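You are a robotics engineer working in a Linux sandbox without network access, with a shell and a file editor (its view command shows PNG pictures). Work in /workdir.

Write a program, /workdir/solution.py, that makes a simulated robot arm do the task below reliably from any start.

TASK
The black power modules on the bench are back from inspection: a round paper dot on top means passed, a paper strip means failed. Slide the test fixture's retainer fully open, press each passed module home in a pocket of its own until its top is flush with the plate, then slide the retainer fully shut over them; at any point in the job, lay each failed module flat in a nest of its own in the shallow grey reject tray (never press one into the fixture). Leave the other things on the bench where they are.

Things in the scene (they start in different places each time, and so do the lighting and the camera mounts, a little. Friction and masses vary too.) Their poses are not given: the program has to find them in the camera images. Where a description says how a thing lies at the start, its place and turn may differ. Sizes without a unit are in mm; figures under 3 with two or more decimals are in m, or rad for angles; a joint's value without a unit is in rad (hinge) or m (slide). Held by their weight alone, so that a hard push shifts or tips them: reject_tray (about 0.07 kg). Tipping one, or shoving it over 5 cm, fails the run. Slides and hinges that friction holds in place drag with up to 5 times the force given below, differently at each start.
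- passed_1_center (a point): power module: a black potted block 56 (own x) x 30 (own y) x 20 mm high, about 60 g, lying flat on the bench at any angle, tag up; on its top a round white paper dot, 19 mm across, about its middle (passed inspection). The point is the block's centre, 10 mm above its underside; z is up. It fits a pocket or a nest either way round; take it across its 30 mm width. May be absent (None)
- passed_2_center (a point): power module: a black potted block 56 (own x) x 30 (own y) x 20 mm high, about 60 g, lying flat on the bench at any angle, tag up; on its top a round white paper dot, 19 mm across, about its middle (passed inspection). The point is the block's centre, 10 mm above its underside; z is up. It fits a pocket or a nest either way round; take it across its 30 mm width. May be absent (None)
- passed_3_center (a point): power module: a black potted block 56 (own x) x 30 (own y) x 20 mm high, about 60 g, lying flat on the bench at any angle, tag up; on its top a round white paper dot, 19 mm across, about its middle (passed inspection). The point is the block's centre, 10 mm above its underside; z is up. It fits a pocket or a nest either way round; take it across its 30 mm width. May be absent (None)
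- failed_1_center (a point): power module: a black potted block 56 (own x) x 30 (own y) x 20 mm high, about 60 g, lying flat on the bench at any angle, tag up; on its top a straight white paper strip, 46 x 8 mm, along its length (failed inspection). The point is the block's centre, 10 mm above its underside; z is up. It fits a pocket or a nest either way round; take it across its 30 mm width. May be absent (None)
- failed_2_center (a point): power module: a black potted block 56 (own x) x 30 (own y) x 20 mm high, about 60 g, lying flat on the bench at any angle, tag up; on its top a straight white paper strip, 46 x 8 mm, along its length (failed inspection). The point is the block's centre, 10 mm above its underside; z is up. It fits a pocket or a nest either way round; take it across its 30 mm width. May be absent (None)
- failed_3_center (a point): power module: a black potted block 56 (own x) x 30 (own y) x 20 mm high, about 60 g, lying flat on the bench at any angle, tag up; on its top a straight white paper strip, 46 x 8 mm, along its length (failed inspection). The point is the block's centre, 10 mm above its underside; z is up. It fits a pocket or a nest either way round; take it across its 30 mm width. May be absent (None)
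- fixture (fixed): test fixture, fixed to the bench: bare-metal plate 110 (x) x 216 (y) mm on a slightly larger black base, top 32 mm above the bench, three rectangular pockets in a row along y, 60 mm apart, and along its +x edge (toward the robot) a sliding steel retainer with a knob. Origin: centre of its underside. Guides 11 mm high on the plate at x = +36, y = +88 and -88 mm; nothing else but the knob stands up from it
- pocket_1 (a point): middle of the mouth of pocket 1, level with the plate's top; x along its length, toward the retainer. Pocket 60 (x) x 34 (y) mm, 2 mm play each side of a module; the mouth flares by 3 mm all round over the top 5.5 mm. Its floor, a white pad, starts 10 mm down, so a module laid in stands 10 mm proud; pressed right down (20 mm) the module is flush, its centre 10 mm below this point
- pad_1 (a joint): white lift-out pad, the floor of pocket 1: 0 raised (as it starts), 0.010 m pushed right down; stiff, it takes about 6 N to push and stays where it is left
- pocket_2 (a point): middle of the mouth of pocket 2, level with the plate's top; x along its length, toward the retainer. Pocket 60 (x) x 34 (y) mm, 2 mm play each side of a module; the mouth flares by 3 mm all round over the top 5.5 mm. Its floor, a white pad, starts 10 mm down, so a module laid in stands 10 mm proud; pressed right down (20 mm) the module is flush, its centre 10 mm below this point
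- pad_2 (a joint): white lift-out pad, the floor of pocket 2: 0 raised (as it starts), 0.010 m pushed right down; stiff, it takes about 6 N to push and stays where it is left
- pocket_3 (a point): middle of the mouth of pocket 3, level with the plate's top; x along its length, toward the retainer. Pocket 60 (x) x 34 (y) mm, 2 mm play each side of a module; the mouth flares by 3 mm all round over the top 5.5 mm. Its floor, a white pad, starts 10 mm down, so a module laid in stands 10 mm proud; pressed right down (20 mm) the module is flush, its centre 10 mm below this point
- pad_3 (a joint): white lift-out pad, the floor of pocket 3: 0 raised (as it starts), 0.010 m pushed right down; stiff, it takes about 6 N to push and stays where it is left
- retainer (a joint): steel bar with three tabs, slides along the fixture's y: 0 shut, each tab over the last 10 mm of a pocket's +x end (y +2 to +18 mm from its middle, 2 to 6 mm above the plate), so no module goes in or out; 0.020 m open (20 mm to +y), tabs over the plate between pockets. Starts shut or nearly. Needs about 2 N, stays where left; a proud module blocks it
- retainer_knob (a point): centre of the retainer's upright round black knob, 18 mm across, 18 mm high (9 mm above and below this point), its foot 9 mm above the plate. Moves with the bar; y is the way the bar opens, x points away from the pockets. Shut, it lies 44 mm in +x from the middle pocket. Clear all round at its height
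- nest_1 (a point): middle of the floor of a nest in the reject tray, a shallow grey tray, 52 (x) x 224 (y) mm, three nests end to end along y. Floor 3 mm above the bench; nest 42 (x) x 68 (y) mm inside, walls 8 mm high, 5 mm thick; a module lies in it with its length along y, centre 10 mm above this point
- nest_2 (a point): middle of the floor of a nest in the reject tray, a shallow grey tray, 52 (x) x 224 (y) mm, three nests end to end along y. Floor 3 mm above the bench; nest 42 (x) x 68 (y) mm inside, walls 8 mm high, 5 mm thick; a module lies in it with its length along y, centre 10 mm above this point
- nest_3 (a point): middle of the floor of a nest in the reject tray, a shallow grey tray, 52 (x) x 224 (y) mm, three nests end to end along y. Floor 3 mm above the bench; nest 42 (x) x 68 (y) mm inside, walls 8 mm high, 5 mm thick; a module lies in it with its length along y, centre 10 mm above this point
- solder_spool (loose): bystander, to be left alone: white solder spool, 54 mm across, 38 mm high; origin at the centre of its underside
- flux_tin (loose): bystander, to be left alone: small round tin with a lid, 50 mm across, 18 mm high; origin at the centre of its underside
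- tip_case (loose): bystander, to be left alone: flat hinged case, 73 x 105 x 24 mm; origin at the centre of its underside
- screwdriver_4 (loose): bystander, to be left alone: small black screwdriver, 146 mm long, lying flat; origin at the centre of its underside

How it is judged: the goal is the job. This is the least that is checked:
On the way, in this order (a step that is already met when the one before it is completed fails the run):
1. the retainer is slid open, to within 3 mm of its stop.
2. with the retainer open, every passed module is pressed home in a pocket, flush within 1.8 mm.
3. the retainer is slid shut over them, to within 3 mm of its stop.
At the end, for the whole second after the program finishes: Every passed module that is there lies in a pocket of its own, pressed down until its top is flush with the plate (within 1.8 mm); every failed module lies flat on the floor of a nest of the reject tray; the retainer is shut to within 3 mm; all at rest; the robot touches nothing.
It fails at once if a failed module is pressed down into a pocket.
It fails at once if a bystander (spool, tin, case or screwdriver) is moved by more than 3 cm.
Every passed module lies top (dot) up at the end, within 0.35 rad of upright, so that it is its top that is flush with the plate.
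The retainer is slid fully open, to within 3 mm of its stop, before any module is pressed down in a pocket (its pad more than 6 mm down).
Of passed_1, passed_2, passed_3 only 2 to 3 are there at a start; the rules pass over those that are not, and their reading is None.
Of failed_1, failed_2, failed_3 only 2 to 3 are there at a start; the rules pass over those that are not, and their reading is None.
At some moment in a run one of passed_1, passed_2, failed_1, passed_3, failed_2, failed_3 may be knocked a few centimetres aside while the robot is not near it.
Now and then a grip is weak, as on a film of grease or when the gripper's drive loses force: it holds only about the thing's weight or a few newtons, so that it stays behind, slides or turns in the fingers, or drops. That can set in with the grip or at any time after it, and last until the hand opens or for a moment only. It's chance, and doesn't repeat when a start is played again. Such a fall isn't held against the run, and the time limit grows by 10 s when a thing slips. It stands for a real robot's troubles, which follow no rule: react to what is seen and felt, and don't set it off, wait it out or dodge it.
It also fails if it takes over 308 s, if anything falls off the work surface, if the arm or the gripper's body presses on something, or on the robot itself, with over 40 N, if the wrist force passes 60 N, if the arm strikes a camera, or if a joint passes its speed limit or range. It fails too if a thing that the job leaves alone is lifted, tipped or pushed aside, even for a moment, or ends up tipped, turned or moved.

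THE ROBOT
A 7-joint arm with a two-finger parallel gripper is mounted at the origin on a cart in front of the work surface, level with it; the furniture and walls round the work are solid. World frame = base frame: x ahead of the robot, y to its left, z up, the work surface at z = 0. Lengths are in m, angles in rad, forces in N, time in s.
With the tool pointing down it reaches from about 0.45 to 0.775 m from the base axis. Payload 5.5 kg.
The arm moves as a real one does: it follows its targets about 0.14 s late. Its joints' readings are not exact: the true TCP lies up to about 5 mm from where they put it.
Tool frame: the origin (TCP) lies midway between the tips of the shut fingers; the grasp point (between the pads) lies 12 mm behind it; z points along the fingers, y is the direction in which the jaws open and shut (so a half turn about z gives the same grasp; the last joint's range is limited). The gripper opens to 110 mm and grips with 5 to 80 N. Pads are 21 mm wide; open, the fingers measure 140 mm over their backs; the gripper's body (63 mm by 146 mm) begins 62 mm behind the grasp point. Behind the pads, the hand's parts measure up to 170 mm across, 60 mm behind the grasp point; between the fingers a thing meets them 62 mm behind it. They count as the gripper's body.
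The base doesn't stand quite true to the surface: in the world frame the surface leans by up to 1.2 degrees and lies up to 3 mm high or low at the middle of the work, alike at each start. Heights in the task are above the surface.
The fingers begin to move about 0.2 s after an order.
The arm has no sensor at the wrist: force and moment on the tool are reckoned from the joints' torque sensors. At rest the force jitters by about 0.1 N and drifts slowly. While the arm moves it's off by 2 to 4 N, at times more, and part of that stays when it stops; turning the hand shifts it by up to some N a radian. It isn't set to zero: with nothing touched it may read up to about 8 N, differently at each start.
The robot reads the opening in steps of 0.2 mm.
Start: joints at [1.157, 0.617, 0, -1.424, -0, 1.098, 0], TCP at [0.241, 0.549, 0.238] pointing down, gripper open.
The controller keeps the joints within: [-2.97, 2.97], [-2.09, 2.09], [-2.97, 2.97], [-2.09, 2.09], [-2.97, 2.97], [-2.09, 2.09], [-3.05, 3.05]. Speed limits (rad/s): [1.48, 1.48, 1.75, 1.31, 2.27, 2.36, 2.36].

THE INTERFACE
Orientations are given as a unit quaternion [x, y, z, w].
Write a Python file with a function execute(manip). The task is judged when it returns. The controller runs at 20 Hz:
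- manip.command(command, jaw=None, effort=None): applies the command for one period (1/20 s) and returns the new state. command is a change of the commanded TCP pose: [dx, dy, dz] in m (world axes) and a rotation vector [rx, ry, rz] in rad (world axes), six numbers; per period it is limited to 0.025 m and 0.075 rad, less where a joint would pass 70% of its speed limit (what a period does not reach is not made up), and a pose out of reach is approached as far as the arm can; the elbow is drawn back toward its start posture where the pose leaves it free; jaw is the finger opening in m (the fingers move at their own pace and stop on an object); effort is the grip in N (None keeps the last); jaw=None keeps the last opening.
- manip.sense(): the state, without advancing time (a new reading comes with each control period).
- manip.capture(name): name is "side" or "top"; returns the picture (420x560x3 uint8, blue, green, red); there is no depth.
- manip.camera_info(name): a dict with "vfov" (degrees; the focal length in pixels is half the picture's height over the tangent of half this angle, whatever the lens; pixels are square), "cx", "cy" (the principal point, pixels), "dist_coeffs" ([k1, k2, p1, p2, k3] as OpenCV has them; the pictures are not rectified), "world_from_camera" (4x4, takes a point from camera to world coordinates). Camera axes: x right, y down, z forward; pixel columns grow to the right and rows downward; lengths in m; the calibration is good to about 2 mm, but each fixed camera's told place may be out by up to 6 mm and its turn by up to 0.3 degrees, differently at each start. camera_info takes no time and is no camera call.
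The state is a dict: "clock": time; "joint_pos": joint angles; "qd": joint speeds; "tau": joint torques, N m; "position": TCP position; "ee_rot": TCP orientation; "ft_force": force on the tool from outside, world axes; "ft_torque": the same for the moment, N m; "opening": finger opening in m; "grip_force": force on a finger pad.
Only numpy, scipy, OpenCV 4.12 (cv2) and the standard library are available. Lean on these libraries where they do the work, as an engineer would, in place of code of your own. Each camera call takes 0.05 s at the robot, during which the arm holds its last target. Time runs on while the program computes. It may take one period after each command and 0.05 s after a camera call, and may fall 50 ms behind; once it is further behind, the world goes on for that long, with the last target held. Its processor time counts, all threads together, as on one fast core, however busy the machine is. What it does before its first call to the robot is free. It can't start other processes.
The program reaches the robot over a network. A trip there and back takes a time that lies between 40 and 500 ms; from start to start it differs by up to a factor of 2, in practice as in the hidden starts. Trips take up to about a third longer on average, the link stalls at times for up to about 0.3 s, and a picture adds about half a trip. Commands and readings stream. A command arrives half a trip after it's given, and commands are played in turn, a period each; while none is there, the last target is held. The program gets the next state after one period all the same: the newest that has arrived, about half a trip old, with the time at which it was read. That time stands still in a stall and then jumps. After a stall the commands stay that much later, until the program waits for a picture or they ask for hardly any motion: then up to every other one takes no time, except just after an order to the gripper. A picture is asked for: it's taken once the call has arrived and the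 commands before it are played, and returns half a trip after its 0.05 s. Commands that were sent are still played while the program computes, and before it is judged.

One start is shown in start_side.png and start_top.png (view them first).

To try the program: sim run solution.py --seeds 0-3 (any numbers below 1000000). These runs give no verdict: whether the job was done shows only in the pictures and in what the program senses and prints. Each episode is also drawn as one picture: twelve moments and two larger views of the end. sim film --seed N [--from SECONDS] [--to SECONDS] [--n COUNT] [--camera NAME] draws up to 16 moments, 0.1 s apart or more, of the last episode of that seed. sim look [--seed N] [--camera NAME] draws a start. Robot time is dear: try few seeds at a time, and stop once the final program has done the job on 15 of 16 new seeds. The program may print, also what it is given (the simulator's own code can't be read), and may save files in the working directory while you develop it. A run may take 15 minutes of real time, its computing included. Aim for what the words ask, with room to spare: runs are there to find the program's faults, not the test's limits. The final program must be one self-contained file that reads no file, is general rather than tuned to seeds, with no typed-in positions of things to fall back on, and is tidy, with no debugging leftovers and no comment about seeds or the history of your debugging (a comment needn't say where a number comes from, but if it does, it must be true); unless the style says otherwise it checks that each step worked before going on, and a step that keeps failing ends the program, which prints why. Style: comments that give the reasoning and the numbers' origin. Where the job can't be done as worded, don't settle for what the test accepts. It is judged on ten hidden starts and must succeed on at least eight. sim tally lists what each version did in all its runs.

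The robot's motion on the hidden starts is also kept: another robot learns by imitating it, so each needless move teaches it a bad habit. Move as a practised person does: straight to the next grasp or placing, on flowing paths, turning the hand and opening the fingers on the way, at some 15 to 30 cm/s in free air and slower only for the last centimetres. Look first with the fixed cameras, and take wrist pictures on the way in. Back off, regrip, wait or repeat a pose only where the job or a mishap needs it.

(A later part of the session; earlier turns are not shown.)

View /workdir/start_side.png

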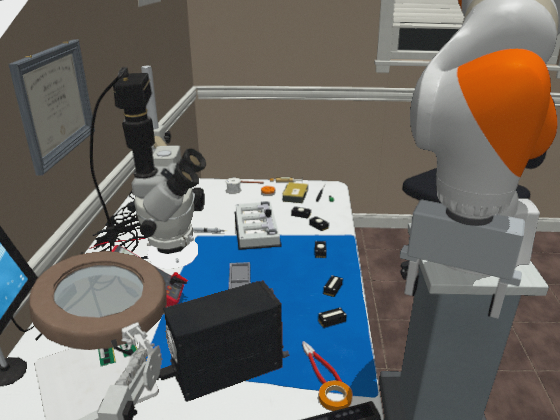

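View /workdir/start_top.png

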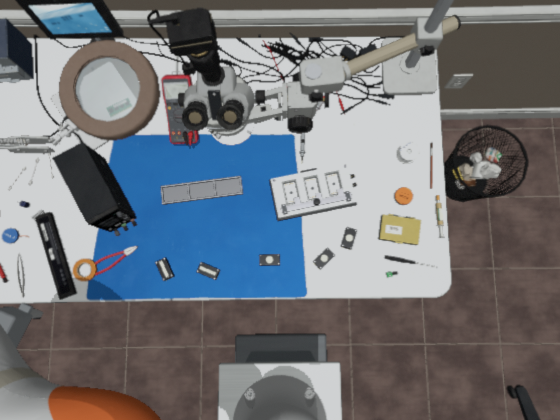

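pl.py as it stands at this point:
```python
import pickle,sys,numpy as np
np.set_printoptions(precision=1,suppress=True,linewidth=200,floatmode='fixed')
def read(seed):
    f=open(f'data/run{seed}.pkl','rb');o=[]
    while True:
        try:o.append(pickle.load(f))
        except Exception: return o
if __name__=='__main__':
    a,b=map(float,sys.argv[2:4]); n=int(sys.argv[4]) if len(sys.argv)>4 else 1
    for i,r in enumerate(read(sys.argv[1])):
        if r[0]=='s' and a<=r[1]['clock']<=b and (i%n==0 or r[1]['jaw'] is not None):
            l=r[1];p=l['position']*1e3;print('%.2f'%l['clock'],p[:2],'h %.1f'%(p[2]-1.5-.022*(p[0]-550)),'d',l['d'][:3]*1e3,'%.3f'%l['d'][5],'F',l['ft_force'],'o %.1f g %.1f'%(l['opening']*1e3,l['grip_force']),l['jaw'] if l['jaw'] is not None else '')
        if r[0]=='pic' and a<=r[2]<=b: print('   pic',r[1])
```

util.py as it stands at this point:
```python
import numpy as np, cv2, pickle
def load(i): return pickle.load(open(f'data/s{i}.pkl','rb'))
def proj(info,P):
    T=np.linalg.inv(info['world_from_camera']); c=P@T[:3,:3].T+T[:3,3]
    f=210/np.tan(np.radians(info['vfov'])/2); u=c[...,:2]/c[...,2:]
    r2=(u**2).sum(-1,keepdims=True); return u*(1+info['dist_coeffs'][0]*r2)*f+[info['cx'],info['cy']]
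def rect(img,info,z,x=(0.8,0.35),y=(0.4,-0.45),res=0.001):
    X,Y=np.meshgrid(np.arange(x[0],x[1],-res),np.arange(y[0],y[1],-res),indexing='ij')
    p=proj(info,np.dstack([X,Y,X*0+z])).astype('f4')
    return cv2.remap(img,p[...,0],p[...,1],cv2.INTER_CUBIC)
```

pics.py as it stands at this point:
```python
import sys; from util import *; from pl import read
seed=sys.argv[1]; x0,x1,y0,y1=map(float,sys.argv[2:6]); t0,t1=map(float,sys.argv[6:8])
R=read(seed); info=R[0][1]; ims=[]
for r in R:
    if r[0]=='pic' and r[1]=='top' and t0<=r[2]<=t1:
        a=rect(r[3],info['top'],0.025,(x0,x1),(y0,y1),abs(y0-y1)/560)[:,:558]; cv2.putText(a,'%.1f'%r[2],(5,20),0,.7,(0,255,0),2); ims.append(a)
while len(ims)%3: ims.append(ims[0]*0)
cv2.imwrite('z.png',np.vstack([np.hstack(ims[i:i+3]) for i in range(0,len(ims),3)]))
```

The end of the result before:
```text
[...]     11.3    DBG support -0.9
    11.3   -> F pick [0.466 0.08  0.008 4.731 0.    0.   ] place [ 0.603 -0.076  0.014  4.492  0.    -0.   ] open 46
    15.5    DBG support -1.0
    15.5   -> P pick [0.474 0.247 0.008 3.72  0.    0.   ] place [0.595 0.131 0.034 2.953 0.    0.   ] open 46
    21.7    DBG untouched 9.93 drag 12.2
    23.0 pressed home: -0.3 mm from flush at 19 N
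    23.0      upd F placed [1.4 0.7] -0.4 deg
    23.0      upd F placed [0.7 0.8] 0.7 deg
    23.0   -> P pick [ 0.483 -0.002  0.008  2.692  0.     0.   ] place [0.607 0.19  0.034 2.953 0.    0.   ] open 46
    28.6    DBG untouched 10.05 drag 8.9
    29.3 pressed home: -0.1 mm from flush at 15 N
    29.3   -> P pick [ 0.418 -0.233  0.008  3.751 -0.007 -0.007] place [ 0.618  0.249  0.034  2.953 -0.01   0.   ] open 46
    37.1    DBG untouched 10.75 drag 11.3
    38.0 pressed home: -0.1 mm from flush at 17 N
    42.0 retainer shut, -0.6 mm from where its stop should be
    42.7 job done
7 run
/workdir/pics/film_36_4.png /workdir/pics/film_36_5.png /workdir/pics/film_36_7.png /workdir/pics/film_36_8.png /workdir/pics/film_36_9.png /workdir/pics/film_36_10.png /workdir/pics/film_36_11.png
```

```bash
cd /workdir; python3 - <<'E'
from pl import *
import cv2
from util import rect
from scipy.spatial.transform import Rotation as R
np.set_printoptions(precision=3,suppress=True)
ims=[]
for s in (4,8):
    L=read(s); S=[r[1] for r in L if r[0]=='s']
    for l in S[-3:]:
        h=R.from_quat(l['ee_rot']).apply([1,0,0]); print(s,l['clock'],l['position'],np.arctan2(h[1],h[0]),l['opening'],l['ft_force'],l['d'])
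    pic=[r for r in L if r[0]=='pic'][0][3]
    a=rect(pic,L[0][1]['top'],0.135,(.75,.35),(.6,.2),0.0005)[:800,:800]; a=(255*(a/255.)**.5).astype('u1')
    px=lambda p:(int((.6-p[1])/.0005),int((.75-p[0])/.0005))
    for l in S[-12::2]+S[-1:]:
        c=[l['position']+R.from_quat(l['ee_rot']).apply([x*.0315,y*.073,0]) for x,y in((1,1),(1,-1),(-1,-1),(-1,1))]
        cv2.polylines(a,[np.array([px(p) for p in c])],True,(0,255,0),1)
    ims.append(a)
cv2.imwrite('z.png',np.hstack(ims))
E
sim film --seed 8 --from 15.9 --to 17.4 --n 12 --camera side; sim film --seed 4 --from 28.45 --to 28.75 --n 2 --camera side; sim film --seed 8 --from 29.0 --to 29.27 --n 2 --camera top
```

View /workdir/z.png

View /workdir/pics/film_36_8.png

```text
4 28.625 [0.502 0.297 0.053] 2.9051920461640215 0.045998000000000004 [-3.507  3.952 -0.129] [-0.002  0.004 -0.007  0.000 -0.000 -0.001]
4 28.675 [0.496 0.307 0.049] 2.901918657239954 0.045998000000000004 [-2.085  4.529  0.026] [-0.000  0.000 -0.007  0.000 -0.000 -0.000]
4 28.7167 [0.493 0.314 0.045] 2.89977783320922 0.045998000000000004 [-3.393  5.260  0.359] [ 0.000  0.000 -0.006  0.000  0.000  0.000]
8 29.1083 [0.557 0.292 0.055] 2.9821022815138782 0.040301000000000003 [-1.235  4.332  2.601] [-0.010  0.005 -0.001  0.001 -0.001 -0.052]
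8 29.1583 [0.547 0.297 0.055] 2.929902455275869 0.044099 [-1.816  4.270  1.336] [-0.010  0.005 -0.002  0.001 -0.001 -0.052]
8 29.2083 [0.537 0.302 0.054] 2.877667317827076 0.045365 [-1.955  5.845  1.362] [-0.010  0.005 -0.002  0.001 -0.001 -0.051]
picture: /workdir/pics/part_1_8.png
picture: /workdir/pics/part_2_4.png
picture: /workdir/pics/part_3_8.png
```

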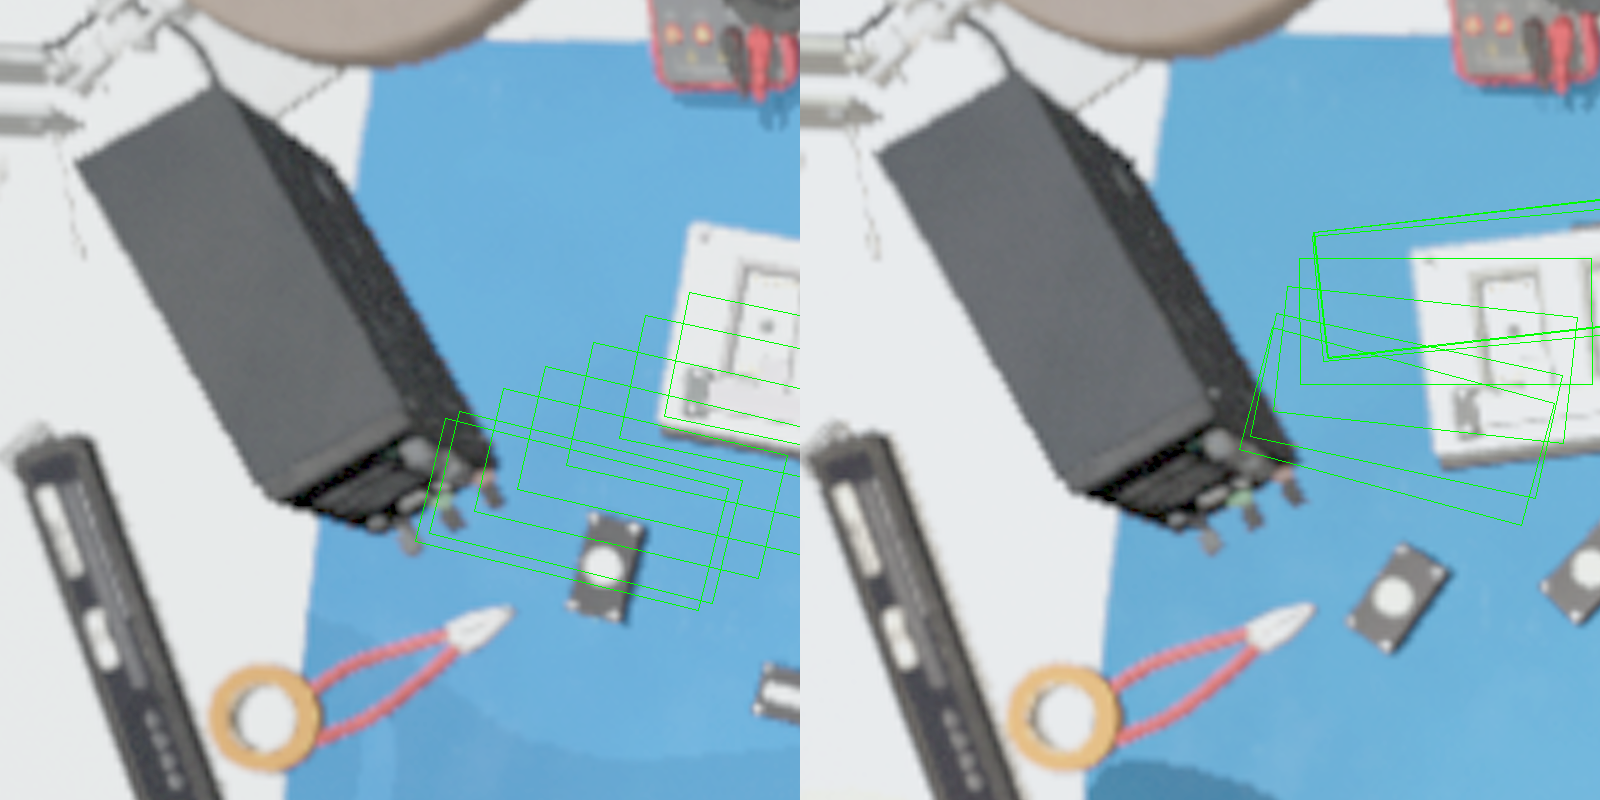

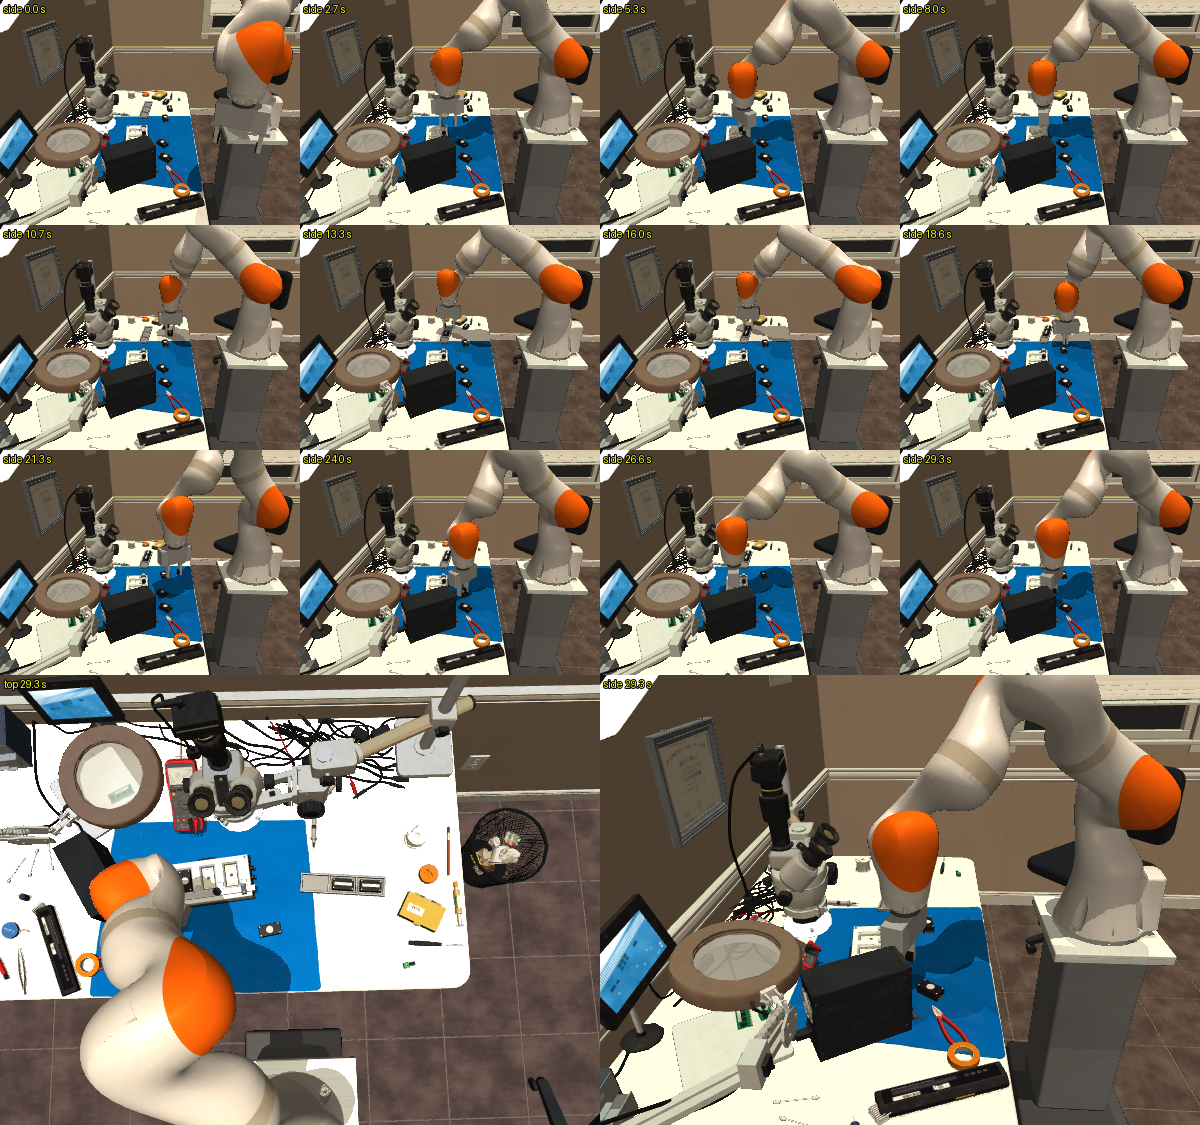

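View /workdir/pics/part_1_8.png

```bash
cd /workdir; python3 - <<'E'
from util import *
d=load(8); g=lambda a:(255*(a/255.)**.45).astype('u1')
cv2.imwrite('z.png',np.hstack([g(cv2.resize(d['top'][0][125:245,35:165],None,fx=7,fy=7,interpolation=cv2.INTER_CUBIC)),g(cv2.resize(d['side'][0][255:375,160:310],None,fx=7,fy=7,interpolation=cv2.INTER_CUBIC))]))
E
```

View /workdir/z.png

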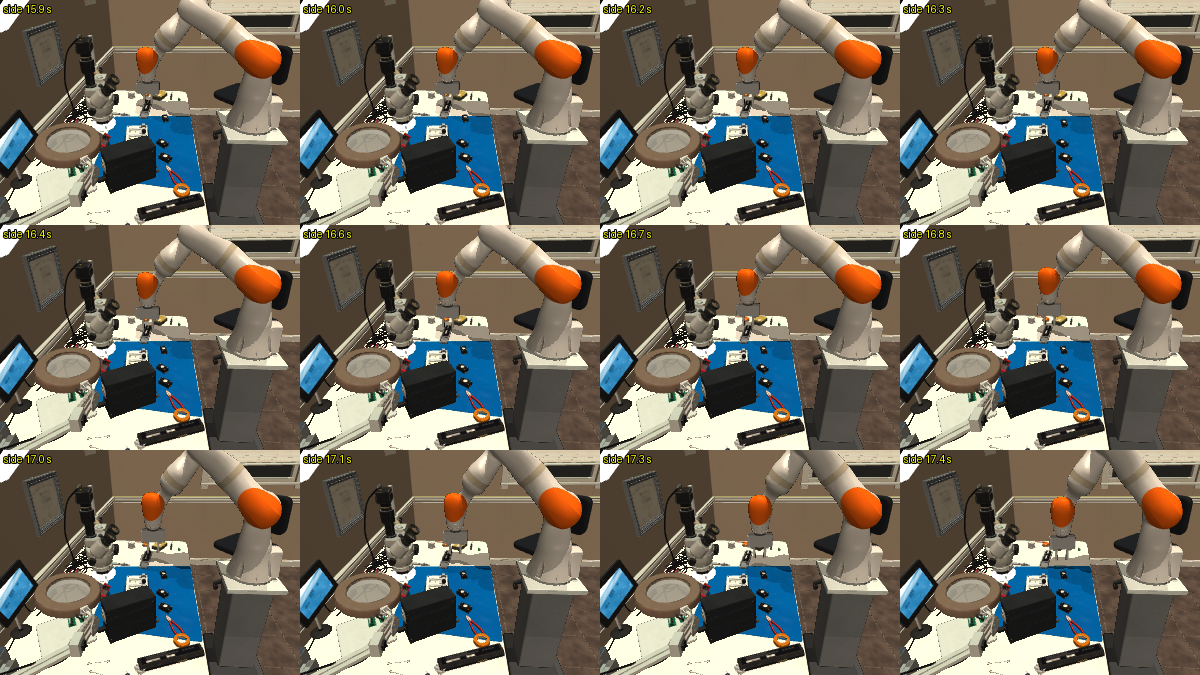

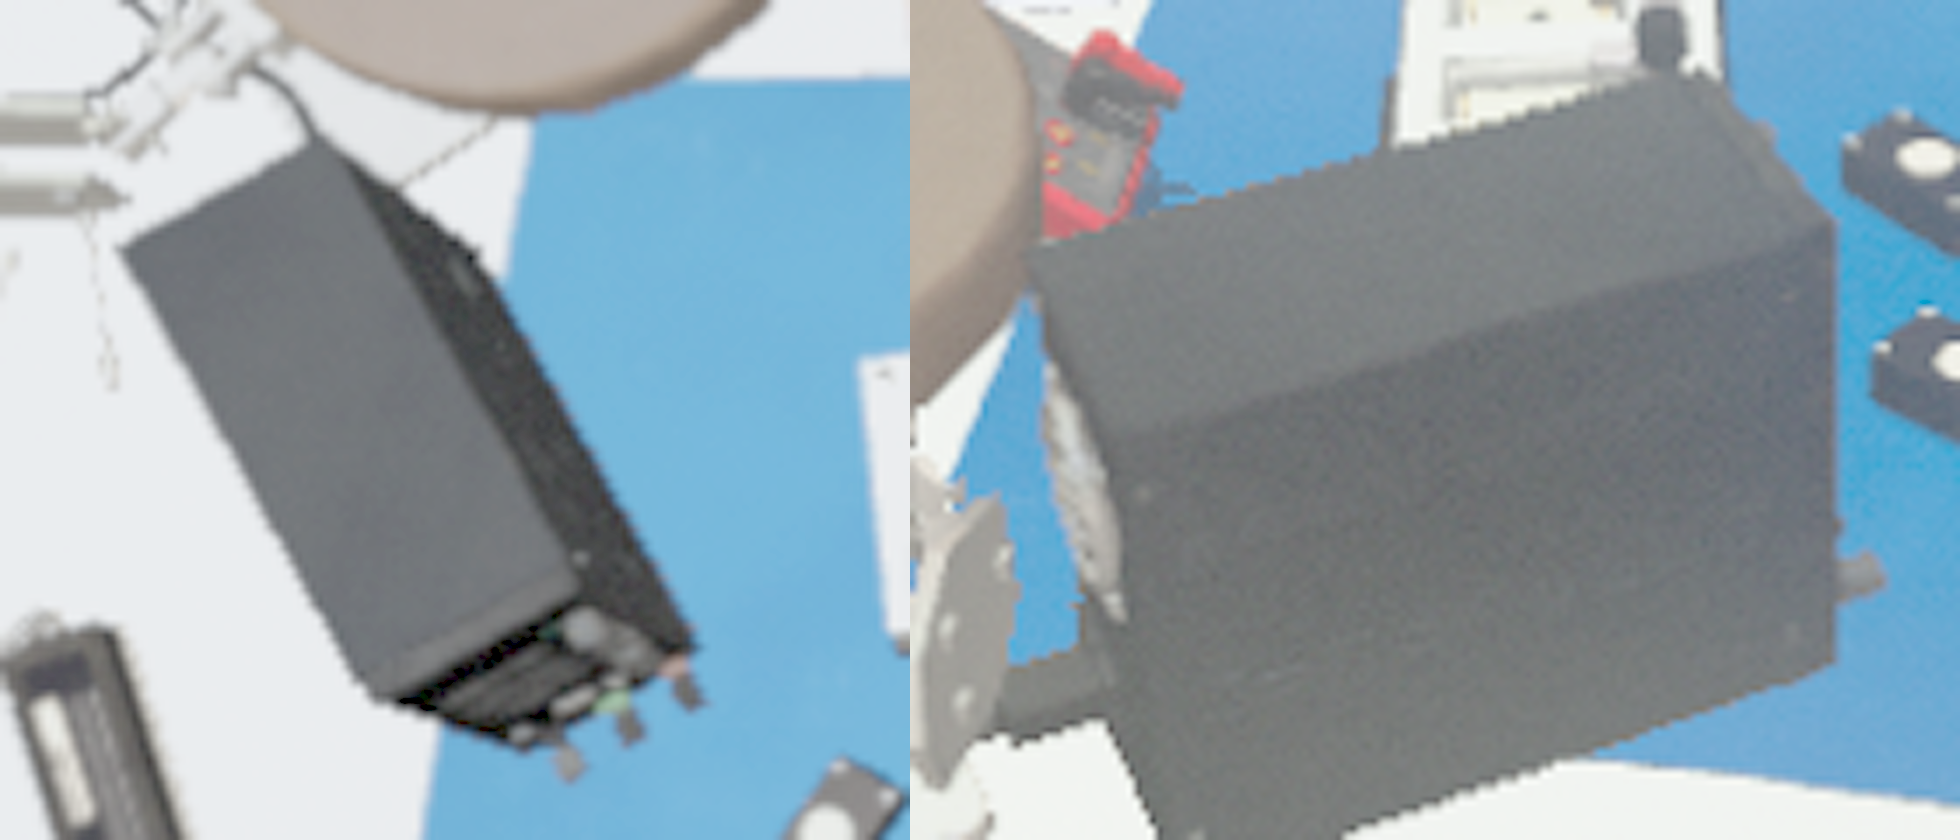

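```bash
cd /workdir; python3 - <<'E'
from util import *
from scipy.optimize import least_squares
d=load(8)
T=lambda u,v:np.array([35+u/7-.43,125+v/7-.43]); Sd=lambda u,v:np.array([160+(u-910)/7-.43,255+v/7-.43])
def tri(a,b):
    r=least_squares(lambda P:np.r_[proj(d['top_i'],P)-a,proj(d['side_i'],P)-b],[.7,.1,.1]);return r.x.round(3),r.fun.round(1)
def at(a,z): return least_squares(lambda P:proj(d['top_i'],np.r_[P,z])-a,[.5,.3]).x.round(3)
print(tri(T(578,590),Sd(1712,75)),tri(T(372,695),Sd(1836,220)),tri(T(322,140),Sd(1030,252)),tri(T(120,247),Sd(1112,447)))
print('foot',at(T(695,642),0),at(T(478,250),0),at(T(525,750),0),'term',at(T(695,705),.025),tri(T(570,778),Sd(1882,575)))
E
sim film --seed 9 --from 37 --to 41.9 --n 4 --camera top; python3 pics.py 7 .72 .45 .35 -.02 35 50
```

View /workdir/z.png

View /workdir/pics/part_4_9.png

```text
(array([0.535, 0.384, 0.165]), array([ 0. ,  0.7, -0.5, -0.1])) (array([0.498, 0.453, 0.167]), array([-0. ,  1.3, -0.9, -0.1])) (array([0.702, 0.477, 0.17 ]), array([-0. , -0.2,  0.1,  0. ])) (array([0.664, 0.548, 0.166]), array([ 0. ,  0.1, -0.1, -0. ]))
foot [0.545 0.391] [0.709 0.482] [0.504 0.456] term [0.516 0.383] (array([0.487, 0.43 , 0.026]), array([-0. ,  0.5, -0.4, -0.1]))
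picture: /workdir/pics/part_4_9.png
```

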